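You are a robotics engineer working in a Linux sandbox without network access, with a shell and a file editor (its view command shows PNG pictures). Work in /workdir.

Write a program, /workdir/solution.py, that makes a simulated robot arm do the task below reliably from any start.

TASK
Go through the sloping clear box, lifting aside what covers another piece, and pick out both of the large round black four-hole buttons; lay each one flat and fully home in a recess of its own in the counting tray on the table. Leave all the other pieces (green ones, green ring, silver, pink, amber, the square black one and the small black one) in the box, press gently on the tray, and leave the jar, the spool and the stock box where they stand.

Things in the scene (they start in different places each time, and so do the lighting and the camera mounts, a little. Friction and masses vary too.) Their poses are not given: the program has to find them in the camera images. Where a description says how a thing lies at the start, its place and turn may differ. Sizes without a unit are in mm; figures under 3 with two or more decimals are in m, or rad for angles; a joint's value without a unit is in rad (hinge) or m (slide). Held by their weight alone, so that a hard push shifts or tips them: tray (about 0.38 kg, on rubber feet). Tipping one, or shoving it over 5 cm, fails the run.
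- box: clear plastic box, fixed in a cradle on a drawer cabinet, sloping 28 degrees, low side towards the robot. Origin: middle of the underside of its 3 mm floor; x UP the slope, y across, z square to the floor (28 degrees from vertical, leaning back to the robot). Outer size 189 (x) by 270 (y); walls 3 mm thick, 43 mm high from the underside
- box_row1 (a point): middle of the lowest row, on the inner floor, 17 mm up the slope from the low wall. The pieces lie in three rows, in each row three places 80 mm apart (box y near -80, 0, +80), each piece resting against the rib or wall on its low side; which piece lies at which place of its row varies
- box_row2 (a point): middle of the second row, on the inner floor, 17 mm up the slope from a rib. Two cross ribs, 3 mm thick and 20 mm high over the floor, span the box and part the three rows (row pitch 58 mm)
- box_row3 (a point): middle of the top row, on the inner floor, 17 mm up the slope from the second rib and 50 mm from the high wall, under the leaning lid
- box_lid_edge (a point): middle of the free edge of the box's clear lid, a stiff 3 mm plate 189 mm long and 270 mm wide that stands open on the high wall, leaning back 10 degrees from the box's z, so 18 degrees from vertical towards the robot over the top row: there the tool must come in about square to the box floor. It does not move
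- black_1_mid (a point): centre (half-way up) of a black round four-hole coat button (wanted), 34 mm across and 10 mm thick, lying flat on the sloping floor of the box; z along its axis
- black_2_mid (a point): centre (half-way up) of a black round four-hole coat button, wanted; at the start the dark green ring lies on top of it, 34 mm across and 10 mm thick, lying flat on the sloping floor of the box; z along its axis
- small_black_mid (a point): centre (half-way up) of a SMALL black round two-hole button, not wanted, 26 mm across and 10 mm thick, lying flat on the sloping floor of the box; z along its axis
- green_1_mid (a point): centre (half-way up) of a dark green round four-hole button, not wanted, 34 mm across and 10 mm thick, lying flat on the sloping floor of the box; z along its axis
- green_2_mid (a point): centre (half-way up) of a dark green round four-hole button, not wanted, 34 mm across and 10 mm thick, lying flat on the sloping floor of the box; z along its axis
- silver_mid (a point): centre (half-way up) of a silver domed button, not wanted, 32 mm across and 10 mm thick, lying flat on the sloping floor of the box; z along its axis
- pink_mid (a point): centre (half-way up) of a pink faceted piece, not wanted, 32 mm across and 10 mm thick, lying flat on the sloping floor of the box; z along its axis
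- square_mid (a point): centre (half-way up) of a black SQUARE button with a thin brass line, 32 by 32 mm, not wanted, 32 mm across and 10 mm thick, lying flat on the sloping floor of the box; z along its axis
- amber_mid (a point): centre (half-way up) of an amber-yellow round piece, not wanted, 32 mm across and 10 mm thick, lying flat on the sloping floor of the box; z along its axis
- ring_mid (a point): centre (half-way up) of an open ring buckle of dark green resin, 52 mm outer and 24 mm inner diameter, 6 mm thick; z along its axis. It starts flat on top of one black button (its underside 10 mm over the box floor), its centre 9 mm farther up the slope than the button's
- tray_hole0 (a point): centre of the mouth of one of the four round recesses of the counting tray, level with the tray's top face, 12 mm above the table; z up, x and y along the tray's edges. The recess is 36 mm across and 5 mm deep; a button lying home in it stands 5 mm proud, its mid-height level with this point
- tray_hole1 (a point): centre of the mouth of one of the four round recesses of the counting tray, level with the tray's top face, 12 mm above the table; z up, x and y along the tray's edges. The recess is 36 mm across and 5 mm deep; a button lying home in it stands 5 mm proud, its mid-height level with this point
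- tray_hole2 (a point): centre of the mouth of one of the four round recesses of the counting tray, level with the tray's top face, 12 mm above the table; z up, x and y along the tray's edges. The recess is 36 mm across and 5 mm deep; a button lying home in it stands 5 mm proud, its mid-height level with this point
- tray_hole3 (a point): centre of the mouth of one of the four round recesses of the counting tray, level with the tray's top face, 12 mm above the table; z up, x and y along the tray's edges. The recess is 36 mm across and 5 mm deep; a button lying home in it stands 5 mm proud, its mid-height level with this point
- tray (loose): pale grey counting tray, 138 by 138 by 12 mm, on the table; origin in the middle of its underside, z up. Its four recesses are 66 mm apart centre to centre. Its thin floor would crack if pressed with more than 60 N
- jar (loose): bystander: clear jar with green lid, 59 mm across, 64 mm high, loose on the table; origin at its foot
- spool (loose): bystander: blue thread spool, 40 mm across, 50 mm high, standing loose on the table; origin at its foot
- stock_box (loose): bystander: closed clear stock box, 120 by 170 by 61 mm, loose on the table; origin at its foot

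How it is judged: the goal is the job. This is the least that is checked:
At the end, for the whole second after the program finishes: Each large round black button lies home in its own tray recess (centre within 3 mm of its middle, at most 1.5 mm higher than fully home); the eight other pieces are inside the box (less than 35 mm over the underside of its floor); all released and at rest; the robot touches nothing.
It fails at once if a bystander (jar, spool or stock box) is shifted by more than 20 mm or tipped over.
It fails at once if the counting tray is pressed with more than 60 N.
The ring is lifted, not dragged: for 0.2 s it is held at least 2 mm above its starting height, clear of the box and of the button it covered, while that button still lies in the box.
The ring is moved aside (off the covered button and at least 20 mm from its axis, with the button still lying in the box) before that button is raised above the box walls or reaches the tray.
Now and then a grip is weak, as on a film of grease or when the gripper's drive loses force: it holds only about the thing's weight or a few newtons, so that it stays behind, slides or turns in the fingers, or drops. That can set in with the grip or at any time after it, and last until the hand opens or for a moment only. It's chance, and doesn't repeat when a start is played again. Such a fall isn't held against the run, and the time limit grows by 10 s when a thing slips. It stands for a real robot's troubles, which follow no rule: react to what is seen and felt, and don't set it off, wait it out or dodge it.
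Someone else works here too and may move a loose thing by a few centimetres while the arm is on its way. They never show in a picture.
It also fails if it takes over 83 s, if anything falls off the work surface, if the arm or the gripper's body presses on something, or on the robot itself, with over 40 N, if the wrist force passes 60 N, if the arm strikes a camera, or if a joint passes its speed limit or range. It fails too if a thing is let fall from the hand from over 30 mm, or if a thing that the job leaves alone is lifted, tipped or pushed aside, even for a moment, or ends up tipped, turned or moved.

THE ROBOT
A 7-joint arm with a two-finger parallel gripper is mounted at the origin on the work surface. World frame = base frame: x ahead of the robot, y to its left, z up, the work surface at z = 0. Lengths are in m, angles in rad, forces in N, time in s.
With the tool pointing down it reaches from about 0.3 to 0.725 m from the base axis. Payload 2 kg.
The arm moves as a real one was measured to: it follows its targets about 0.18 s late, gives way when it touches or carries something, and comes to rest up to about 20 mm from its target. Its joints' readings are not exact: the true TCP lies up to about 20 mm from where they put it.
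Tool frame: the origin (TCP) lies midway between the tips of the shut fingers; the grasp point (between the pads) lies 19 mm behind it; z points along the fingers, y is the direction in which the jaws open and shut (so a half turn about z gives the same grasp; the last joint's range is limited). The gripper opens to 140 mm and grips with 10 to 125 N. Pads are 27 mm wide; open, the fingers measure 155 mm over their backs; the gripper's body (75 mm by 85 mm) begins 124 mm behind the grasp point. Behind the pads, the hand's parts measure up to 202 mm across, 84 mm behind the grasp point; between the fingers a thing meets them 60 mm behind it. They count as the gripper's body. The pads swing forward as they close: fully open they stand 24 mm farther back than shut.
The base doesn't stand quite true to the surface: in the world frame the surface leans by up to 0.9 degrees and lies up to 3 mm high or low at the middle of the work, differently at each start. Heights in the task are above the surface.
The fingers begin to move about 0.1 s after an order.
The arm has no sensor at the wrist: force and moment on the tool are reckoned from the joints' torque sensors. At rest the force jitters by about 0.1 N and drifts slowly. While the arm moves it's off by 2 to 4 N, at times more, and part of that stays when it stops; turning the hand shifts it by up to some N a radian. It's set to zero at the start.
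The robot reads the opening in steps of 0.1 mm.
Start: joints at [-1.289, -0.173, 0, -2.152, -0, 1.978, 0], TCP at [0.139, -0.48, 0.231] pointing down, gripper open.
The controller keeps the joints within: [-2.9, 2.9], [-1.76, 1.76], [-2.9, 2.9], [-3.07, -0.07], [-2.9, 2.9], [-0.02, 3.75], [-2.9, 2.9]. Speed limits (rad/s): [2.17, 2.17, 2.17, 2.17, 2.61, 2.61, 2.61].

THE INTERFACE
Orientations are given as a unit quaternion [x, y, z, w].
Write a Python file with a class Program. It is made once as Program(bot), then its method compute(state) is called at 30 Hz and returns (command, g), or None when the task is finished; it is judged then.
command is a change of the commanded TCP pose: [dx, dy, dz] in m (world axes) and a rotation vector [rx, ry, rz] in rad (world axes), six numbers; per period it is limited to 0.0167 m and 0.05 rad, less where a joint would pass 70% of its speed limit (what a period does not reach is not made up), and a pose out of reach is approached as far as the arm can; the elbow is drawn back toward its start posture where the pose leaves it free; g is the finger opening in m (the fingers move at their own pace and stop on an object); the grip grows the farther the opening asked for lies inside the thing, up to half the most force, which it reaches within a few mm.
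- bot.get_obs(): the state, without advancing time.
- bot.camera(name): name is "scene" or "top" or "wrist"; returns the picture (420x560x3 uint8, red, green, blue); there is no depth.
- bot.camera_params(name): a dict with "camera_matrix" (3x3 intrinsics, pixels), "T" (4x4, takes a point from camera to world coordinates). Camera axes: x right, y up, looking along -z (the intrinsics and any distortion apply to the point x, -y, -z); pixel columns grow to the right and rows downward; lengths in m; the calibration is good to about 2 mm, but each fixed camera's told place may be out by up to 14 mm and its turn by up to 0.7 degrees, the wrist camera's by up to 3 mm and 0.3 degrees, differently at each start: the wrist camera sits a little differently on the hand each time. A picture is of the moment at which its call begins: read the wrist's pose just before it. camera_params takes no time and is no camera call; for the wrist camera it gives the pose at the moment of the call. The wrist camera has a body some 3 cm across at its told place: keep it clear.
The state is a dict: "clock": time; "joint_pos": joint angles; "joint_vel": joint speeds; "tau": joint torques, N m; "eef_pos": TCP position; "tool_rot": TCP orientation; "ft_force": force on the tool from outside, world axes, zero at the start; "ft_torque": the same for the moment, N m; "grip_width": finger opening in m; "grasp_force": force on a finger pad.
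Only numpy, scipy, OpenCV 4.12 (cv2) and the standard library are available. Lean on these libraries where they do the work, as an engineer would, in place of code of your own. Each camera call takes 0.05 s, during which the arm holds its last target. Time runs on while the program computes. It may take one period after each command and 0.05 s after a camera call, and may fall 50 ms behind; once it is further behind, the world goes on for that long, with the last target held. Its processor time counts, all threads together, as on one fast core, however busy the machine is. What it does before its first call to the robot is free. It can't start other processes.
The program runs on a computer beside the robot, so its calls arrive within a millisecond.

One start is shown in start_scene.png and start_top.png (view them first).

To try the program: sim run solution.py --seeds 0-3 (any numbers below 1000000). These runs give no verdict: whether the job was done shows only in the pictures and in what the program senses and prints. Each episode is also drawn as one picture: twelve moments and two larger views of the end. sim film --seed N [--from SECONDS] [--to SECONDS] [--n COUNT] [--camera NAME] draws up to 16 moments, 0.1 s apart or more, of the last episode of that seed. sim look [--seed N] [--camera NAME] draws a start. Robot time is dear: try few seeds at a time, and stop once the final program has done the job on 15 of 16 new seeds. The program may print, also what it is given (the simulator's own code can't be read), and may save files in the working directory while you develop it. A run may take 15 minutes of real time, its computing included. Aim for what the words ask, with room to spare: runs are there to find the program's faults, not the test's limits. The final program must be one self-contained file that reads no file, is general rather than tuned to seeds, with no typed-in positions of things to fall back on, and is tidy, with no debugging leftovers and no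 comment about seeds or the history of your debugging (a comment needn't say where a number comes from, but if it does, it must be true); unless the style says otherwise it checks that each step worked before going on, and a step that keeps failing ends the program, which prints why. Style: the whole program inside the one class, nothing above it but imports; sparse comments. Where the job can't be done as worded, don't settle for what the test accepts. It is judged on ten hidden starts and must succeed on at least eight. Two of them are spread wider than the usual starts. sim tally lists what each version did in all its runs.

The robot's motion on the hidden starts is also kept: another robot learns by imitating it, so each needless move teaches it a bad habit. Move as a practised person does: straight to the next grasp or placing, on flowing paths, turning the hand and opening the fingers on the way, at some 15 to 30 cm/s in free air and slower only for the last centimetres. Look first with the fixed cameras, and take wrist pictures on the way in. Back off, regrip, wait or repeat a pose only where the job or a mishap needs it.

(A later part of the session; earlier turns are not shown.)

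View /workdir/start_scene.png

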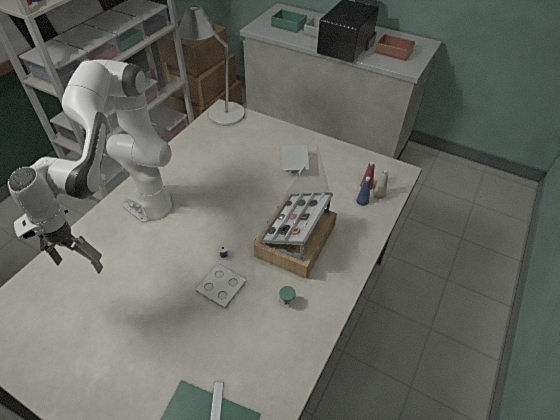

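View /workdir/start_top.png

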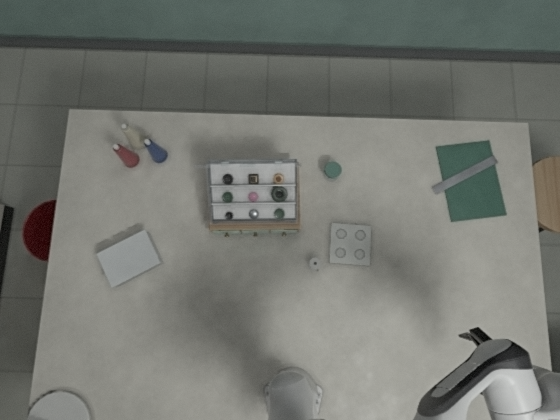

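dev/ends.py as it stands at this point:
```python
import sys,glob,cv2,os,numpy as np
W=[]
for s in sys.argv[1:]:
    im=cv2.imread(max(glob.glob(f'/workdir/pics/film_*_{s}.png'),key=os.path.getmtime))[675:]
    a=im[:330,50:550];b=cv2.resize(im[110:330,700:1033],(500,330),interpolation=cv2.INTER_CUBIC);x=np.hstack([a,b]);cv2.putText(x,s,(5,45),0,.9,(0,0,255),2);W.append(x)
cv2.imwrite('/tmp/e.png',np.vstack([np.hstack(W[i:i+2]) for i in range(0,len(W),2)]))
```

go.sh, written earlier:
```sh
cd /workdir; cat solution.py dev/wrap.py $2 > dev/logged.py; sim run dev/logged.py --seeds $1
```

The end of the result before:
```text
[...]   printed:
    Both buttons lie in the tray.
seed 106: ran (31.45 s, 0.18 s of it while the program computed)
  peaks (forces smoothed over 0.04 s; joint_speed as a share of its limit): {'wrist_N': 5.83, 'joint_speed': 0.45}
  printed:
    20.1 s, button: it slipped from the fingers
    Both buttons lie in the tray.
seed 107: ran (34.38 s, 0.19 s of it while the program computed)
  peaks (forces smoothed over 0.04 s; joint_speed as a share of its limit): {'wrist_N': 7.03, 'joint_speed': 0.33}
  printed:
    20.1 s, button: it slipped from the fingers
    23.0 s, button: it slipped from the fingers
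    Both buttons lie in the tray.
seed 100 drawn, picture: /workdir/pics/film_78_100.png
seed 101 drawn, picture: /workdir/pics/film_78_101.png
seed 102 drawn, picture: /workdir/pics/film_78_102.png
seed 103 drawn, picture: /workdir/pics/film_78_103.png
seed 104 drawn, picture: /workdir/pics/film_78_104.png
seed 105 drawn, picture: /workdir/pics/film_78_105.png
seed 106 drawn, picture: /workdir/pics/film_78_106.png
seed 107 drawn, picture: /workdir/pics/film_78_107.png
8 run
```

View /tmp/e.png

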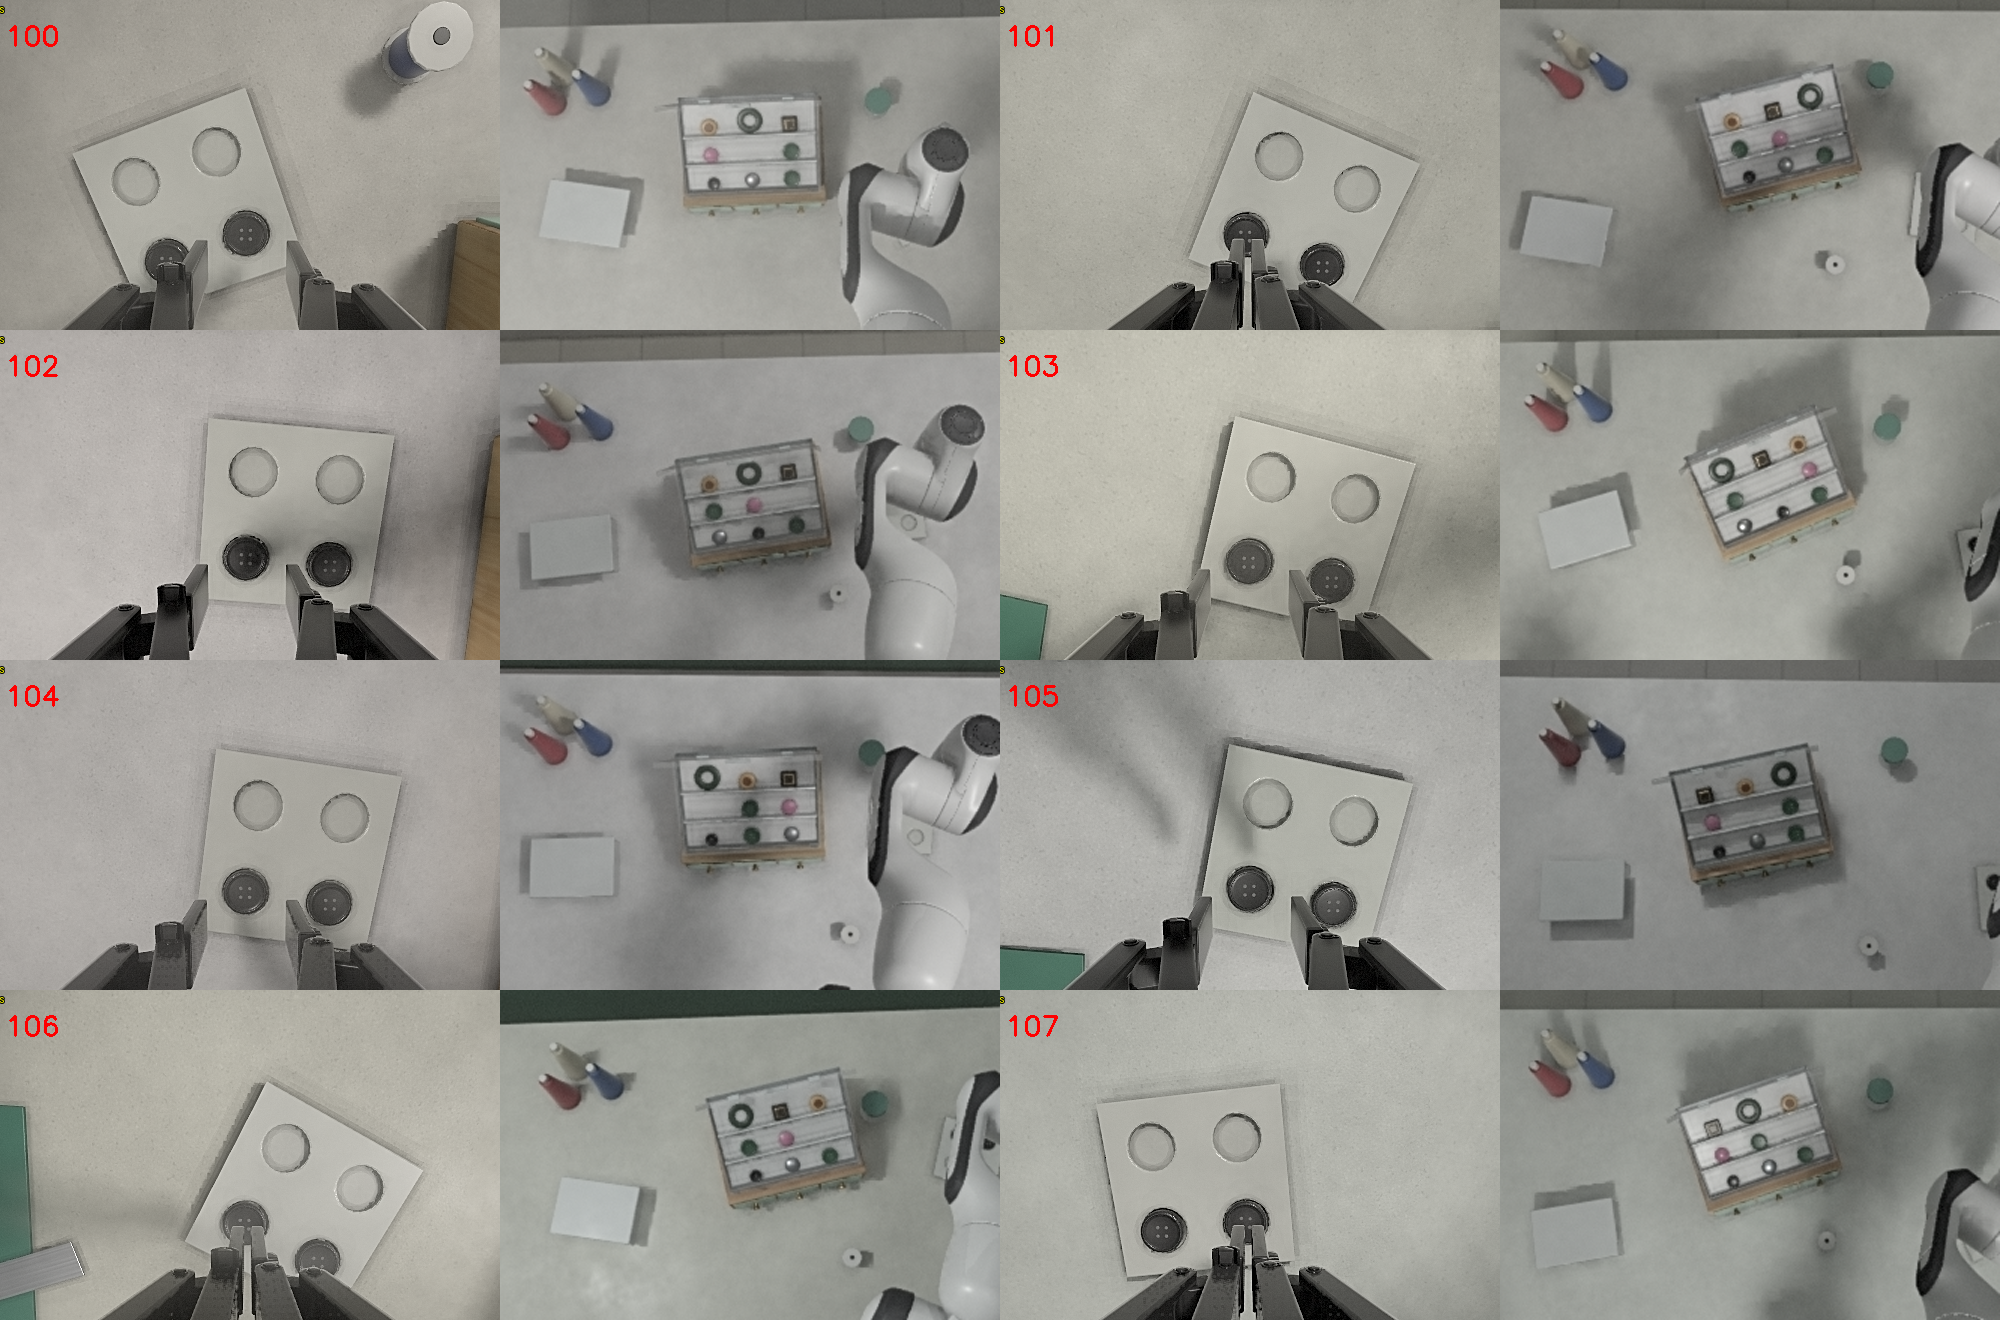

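```bash
cd /workdir && md5sum solution.py; sim film --seed 107 --from 19.2 --to 23.2 --n 16 --camera wrist; sim tally | tail -4
```

```text
24797e5bb369a84ba90afa804ca4f482  solution.py
picture: /workdir/pics/part_0_107.png
version 24, dev/logged.py: 1 runs, on seeds 29; peak wrist force 8 N, highest fall 6 mm, largest shift of a thing to be left alone 0 mm
version 25, dev/logged.py: 1 runs, on seeds 30; peak wrist force 6 N, highest fall 31 mm, largest shift of a thing to be left alone 0 mm
version 26, dev/logged.py: 2 runs, on seeds 32-33; peak wrist force 8 N, highest fall 1 mm, largest shift of a thing to be left alone 0 mm
version 27, solution.py as it stands: 8 runs, on seeds 100-107; peak wrist force 7 N, highest fall 2 mm, largest shift of a thing to be left alone 0 mm
```

View /workdir/pics/part_0_107.png

```bash
cd /workdir && bash dev/go.sh 106-107; python3 - <<'E'
import pickle,glob,os,numpy as np
for f in sorted(glob.glob('/workdir/dev/runs/*.pkl'),key=os.path.getmtime)[-2:]:
    log=pickle.load(open(f,'rb'))[0]
    F=np.array([l['grasp_force'] for l in log]);g=np.array([l['g'] for l in log]);w=np.array([l['grip_width'] for l in log]);t=np.array([l['clock'] for l in log])
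    hold=(np.abs(g-.029)<1e-4)
    for a,b in np.flatnonzero(np.diff(np.r_[0,hold,0])).reshape(-1,2):
        print(f[-9:-4],'%.1f-%.1f'%(t[a],t[b-1]),' '.join('%.0f/%.1f'%(F[i],w[i]*1e3) for i in range(a,min(b,a+30),2)))
E
```

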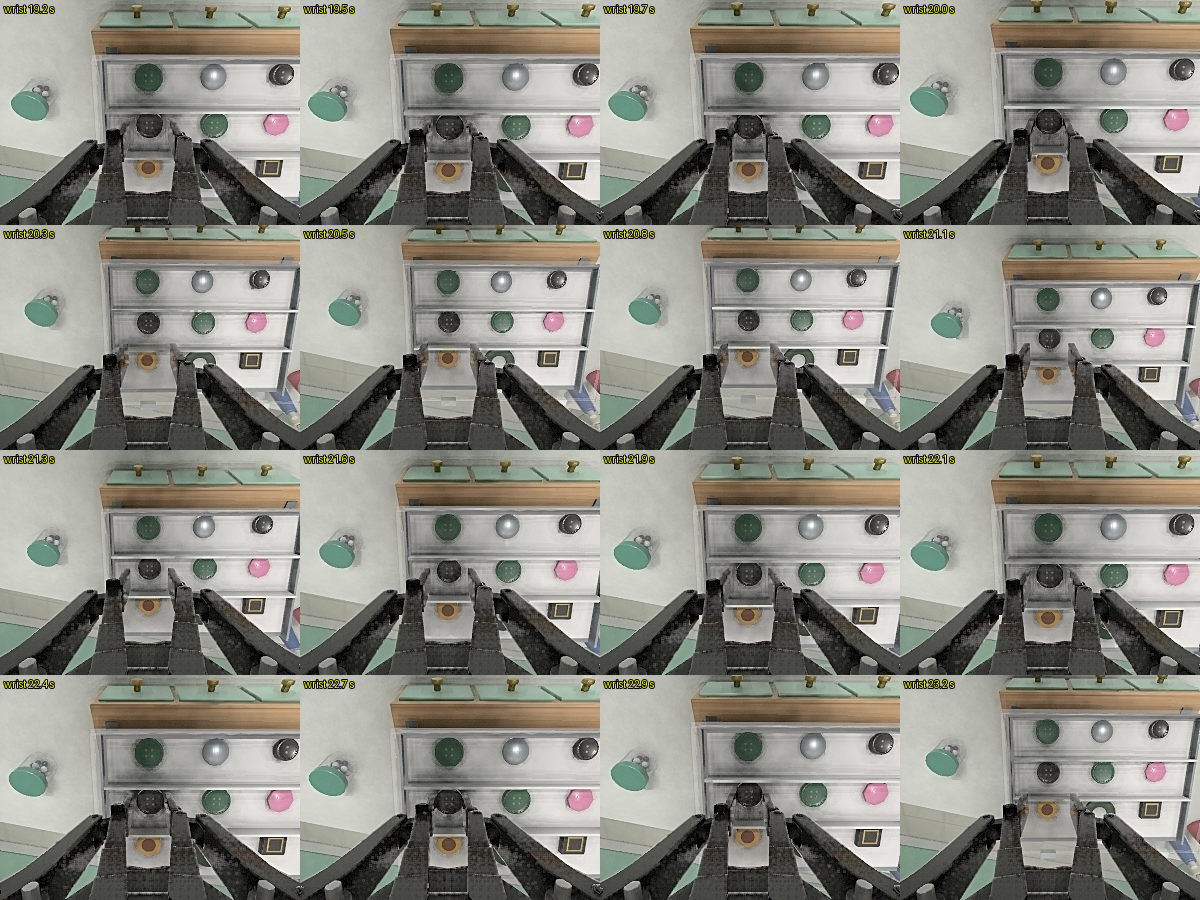

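```text
seed 106: ran (26.44 s, 0.28 s of it while the program computed)
  peaks (forces smoothed over 0.04 s; joint_speed as a share of its limit): {'wrist_N': 5.58, 'joint_speed': 0.45}
  printed:
    5.3 lower 0.9s touched=0 off [-0.1 -0.3  1.3] at [41.4 81.  13. ]
    10.1 lower 1.1s touched=1 off [-0.   0.  -3.7] hand [-3.6 -0.1 -6.7]
      off centre 3 0.5
      home True {'sure': True}
    13.7 lower 0.9s touched=0 off [-0.2 -0.2  0.8] at [ -7.1 -78.8  19. ]
    16.6 lower 1.1s touched=0 off [0.1 0.  1.5] hand [-0.6 -0.  -9.2]
    19.4 lower 1.1s touched=0 off [-0.   0.7  1. ] at [-16.8 -77.8  13. ]
    23.8 lower 1.0s touched=1 off [-0.1  0.  -3.6] hand [-3.5 -0.2 -6.6]
      off centre 2 0.4
      home True {'sure': True}
      off centre 2 0.4
    Both buttons lie in the tray.
    log 30792
seed 107: ran (26.32 s, 0.26 s of it while the program computed)
  peaks (forces smoothed over 0.04 s; joint_speed as a share of its limit): {'wrist_N': 6.92, 'joint_speed': 0.32}
  printed:
    5.0 lower 1.0s touched=0 off [ 0.1 -0.4  1.3] at [41.2  1.  13. ]
    10.0 lower 1.1s touched=1 off [ 0.2  0.2 -4. ] hand [-3.4 -0.2 -6.6]
      off centre 3 0.6
      home True {'sure': True}
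    14.3 lower 0.9s touched=0 off [-0.4  0.2  1.3] at [ -6.8 -80.6  19. ]
    16.9 lower 1.0s touched=0 off [-0.  -0.5  0.8] hand [-0.3  0.2 -9.3]
    19.2 lower 0.9s touched=0 off [-0.3  0.8  0.9] at [-16.9 -76.2  13. ]
    23.7 lower 1.0s touched=1 off [ 0.1 -0.  -3.3] hand [-3.3 -0.1 -6.7]
      off centre 0 0.4
      home True {'sure': True}
      off centre 3 0.7
      off centre 0 0.3
    Both buttons lie in the tray.
    log 32258
seed 106 drawn, picture: /workdir/pics/film_80_106.png
seed 107 drawn, picture: /workdir/pics/film_80_107.png
2 run
30792 5.5-10.1 0/40.4 0/34.4 37/30.5 38/30.4 38/30.4 38/30.4 38/30.4 38/30.4 38/30.4 38/30.4 38/30.4 38/30.4 38/30.4 38/30.4 38/30.4
30792 19.6-23.7 0/40.4 0/34.4 38/30.5 39/30.5 39/30.5 39/30.5 39/30.5 39/30.5 39/30.5 39/30.5 39/30.5 39/30.5 39/30.5 39/30.5 39/30.5
32258 5.2-10.0 0/40.4 0/34.4 38/30.5 38/30.5 38/30.5 38/30.5 38/30.5 38/30.5 38/30.5 38/30.5 38/30.5 38/30.5 38/30.5 38/30.5 38/30.5
32258 19.4-23.6 0/40.4 0/34.4 39/30.5 39/30.5 39/30.5 39/30.5 39/30.5 39/30.5 39/30.5 39/30.5 39/30.5 39/30.5 39/30.5 39/30.5 39/30.5
```

```bash
cd /workdir && md5sum solution.py && sim run solution.py --seeds 108-115 | grep -v drawn; python3 dev/ends.py 108 109 110 111 112 113 114 115; sim tally | tail -3
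```

View /tmp/e.png

```text
24797e5bb369a84ba90afa804ca4f482  solution.py
seed 108: ran (26.31 s, 0.21 s of it while the program computed)
  peaks (forces smoothed over 0.04 s; joint_speed as a share of its limit): {'wrist_N': 8.32, 'joint_speed': 0.4}; upsets: ['tray was moved 27 mm at 7.5 s']
  printed:
    Both buttons lie in the tray.
seed 109: ran (49.58 s, 0.6 s of it while the program computed)
  peaks (forces smoothed over 0.04 s; joint_speed as a share of its limit): {'wrist_N': 3.05, 'joint_speed': 0.53}
  printed:
    4.6 s, button: the wrist camera does not show where to go
    14.4 s, button: the wrist camera does not show where to go
    24.8 s, button: the wrist camera does not show where to go
    36.3 s, button: the wrist camera does not show where to go
    48.3 s, button: the wrist camera does not show where to go
    Stopped: the button could not be moved in 5 tries
seed 110: ran (27.87 s, 0.2 s of it while the program computed)
  peaks (forces smoothed over 0.04 s; joint_speed as a share of its limit): {'wrist_N': 6.64, 'joint_speed': 0.38}
  printed:
    Both buttons lie in the tray.
seed 111: ran (25.77 s, 0.21 s of it while the program computed)
  peaks (forces smoothed over 0.04 s; joint_speed as a share of its limit): {'wrist_N': 8.09, 'joint_speed': 0.36}
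  printed:
    Both buttons lie in the tray.
seed 112: ran (25.97 s, 0.22 s of it while the program computed)
  peaks (forces smoothed over 0.04 s; joint_speed as a share of its limit): {'wrist_N': 16.69, 'joint_speed': 0.44}
  printed:
    Both buttons lie in the tray.
seed 113: ran (24.69 s, 0.19 s of it while the program computed)
  peaks (forces smoothed over 0.04 s; joint_speed as a share of its limit): {'wrist_N': 5.36, 'joint_speed': 0.52}
  printed:
    Both buttons lie in the tray.
seed 114: ran (25.21 s, 0.21 s of it while the program computed)
  peaks (forces smoothed over 0.04 s; joint_speed as a share of its limit): {'wrist_N': 6.92, 'joint_speed': 0.32}
  printed:
    Both buttons lie in the tray.
seed 115: ran (25.56 s, 0.21 s of it while the program computed)
  peaks (forces smoothed over 0.04 s; joint_speed as a share of its limit): {'wrist_N': 6.45, 'joint_speed': 0.38}
  printed:
    Both buttons lie in the tray.
8 run
version 26, dev/logged.py: 2 runs, on seeds 32-33; peak wrist force 8 N, highest fall 1 mm, largest shift of a thing to be left alone 0 mm
version 27, solution.py as it stands: 16 runs, on seeds 100-115; peak wrist force 17 N, highest fall 2 mm, largest shift of a thing to be left alone 0 mm
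version 28, dev/logged.py: 2 runs, on seeds 106-107; peak wrist force 7 N, highest fall 1 mm, largest shift of a thing to be left alone 0 mm
```

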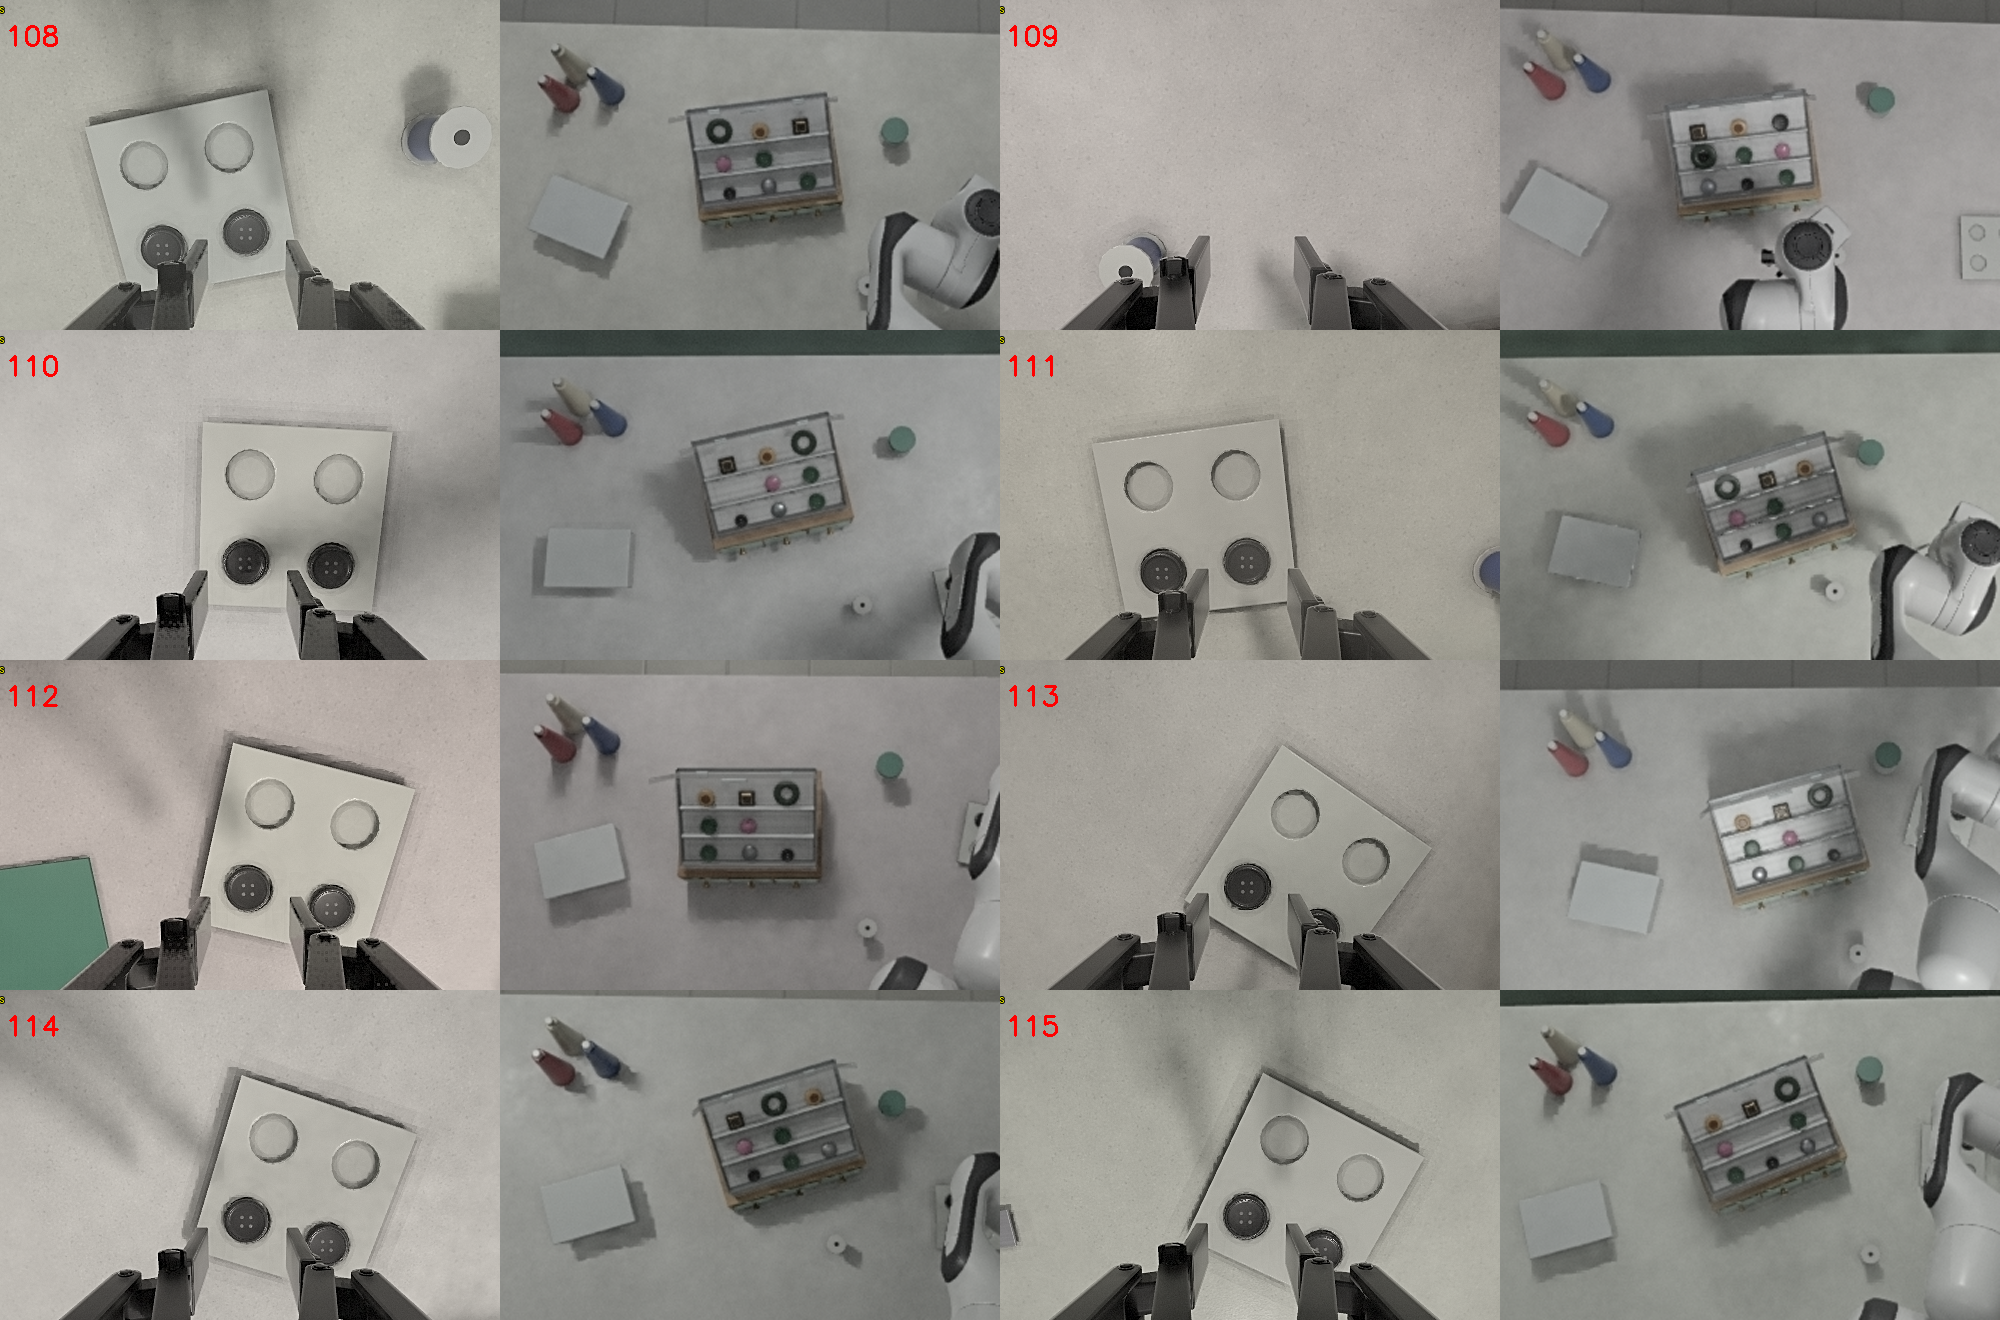

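```bash
cd /workdir && sim film --seed 109 --from 2.4 --to 14.4 --n 16 --camera wrist; cp $(ls -t pics/part_*_109.png | head -1) /tmp/f109.png; sim film --seed 112 --from 4 --to 24 --n 16 --camera wrist; cp $(ls -t pics/part_*_112.png | head -1) /tmp/f112.png; grep -nE "dbg|seed|open\(|pickle" solution.py; head -8 solution.py; grep -nE "^[^ ]" solution.py; md5sum solution.py; sim tally | sed -n '10,25p' | cut -c1-150
```

View /tmp/f109.png

View /tmp/f112.png

```text
picture: /workdir/pics/part_1_109.png
picture: /workdir/pics/part_2_112.png
import cv2
import numpy as np
from scipy.interpolate import BSpline
from scipy.spatial.transform import Rotation


class Program:
    """Free button to the tray, ring to the place it left, uncovered button to the tray."""
1:import cv2
2:import numpy as np
3:from scipy.interpolate import BSpline
4:from scipy.spatial.transform import Rotation
7:class Program:
24797e5bb369a84ba90afa804ca4f482  solution.py
version 25, dev/logged.py: 1 runs, on seeds 30; peak wrist force 6 N, highest fall 31 mm, largest shift of a thing to be left alone 0 mm
version 26, dev/logged.py: 2 runs, on seeds 32-33; peak wrist force 8 N, highest fall 1 mm, largest shift of a thing to be left alone 0 mm
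version 27, solution.py as it stands: 16 runs, on seeds 100-115; peak wrist force 17 N, highest fall 2 mm, largest shift of a thing to be left alone 0
version 28, dev/logged.py: 2 runs, on seeds 106-107; peak wrist force 7 N, highest fall 1 mm, largest shift of a thing to be left alone 0 mm
```

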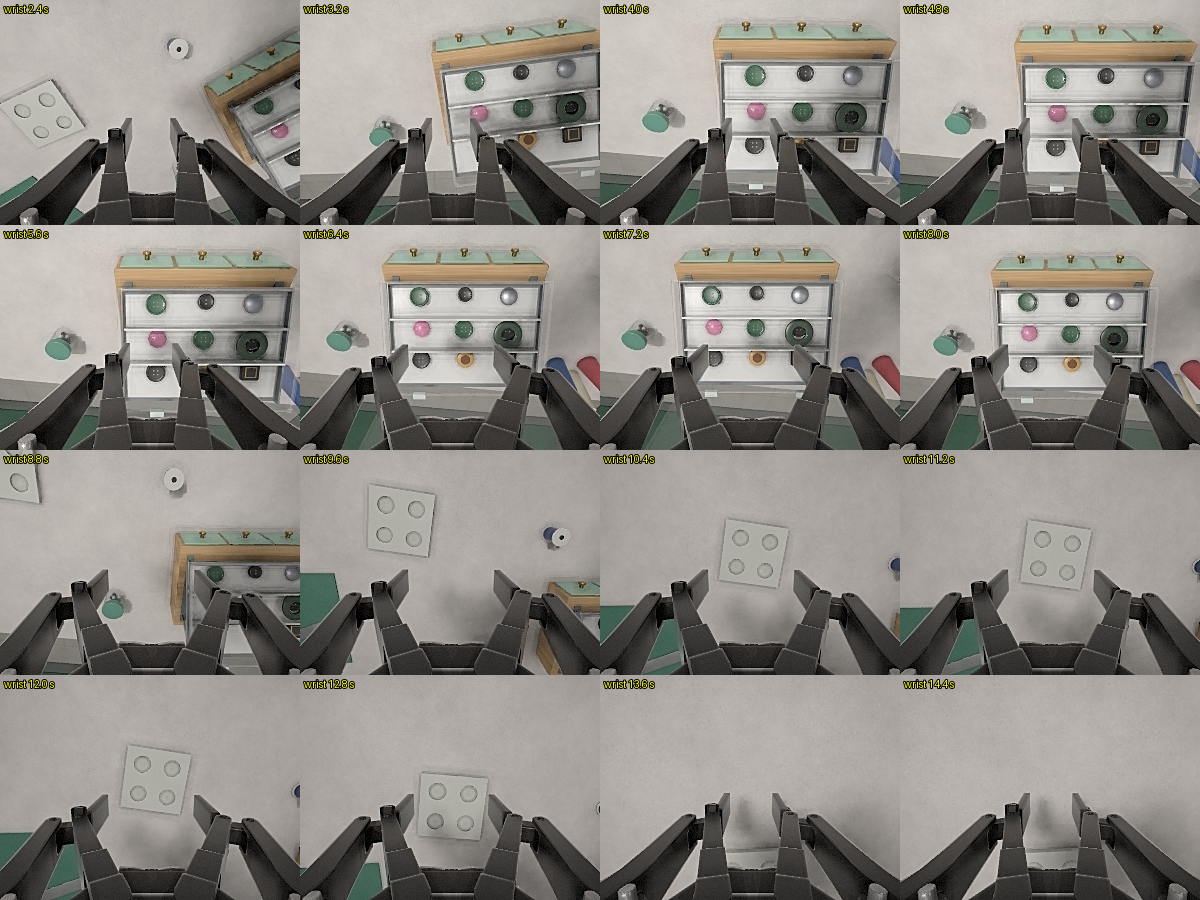

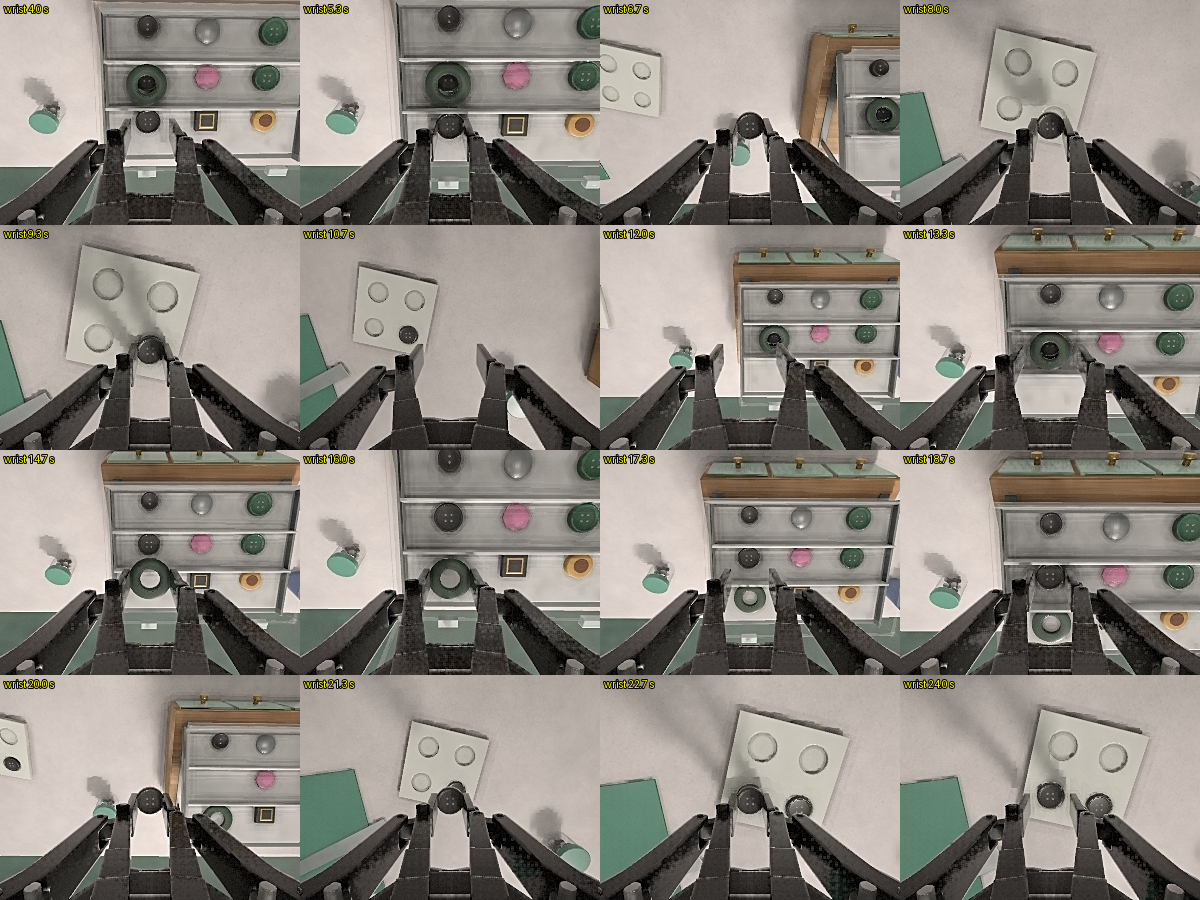

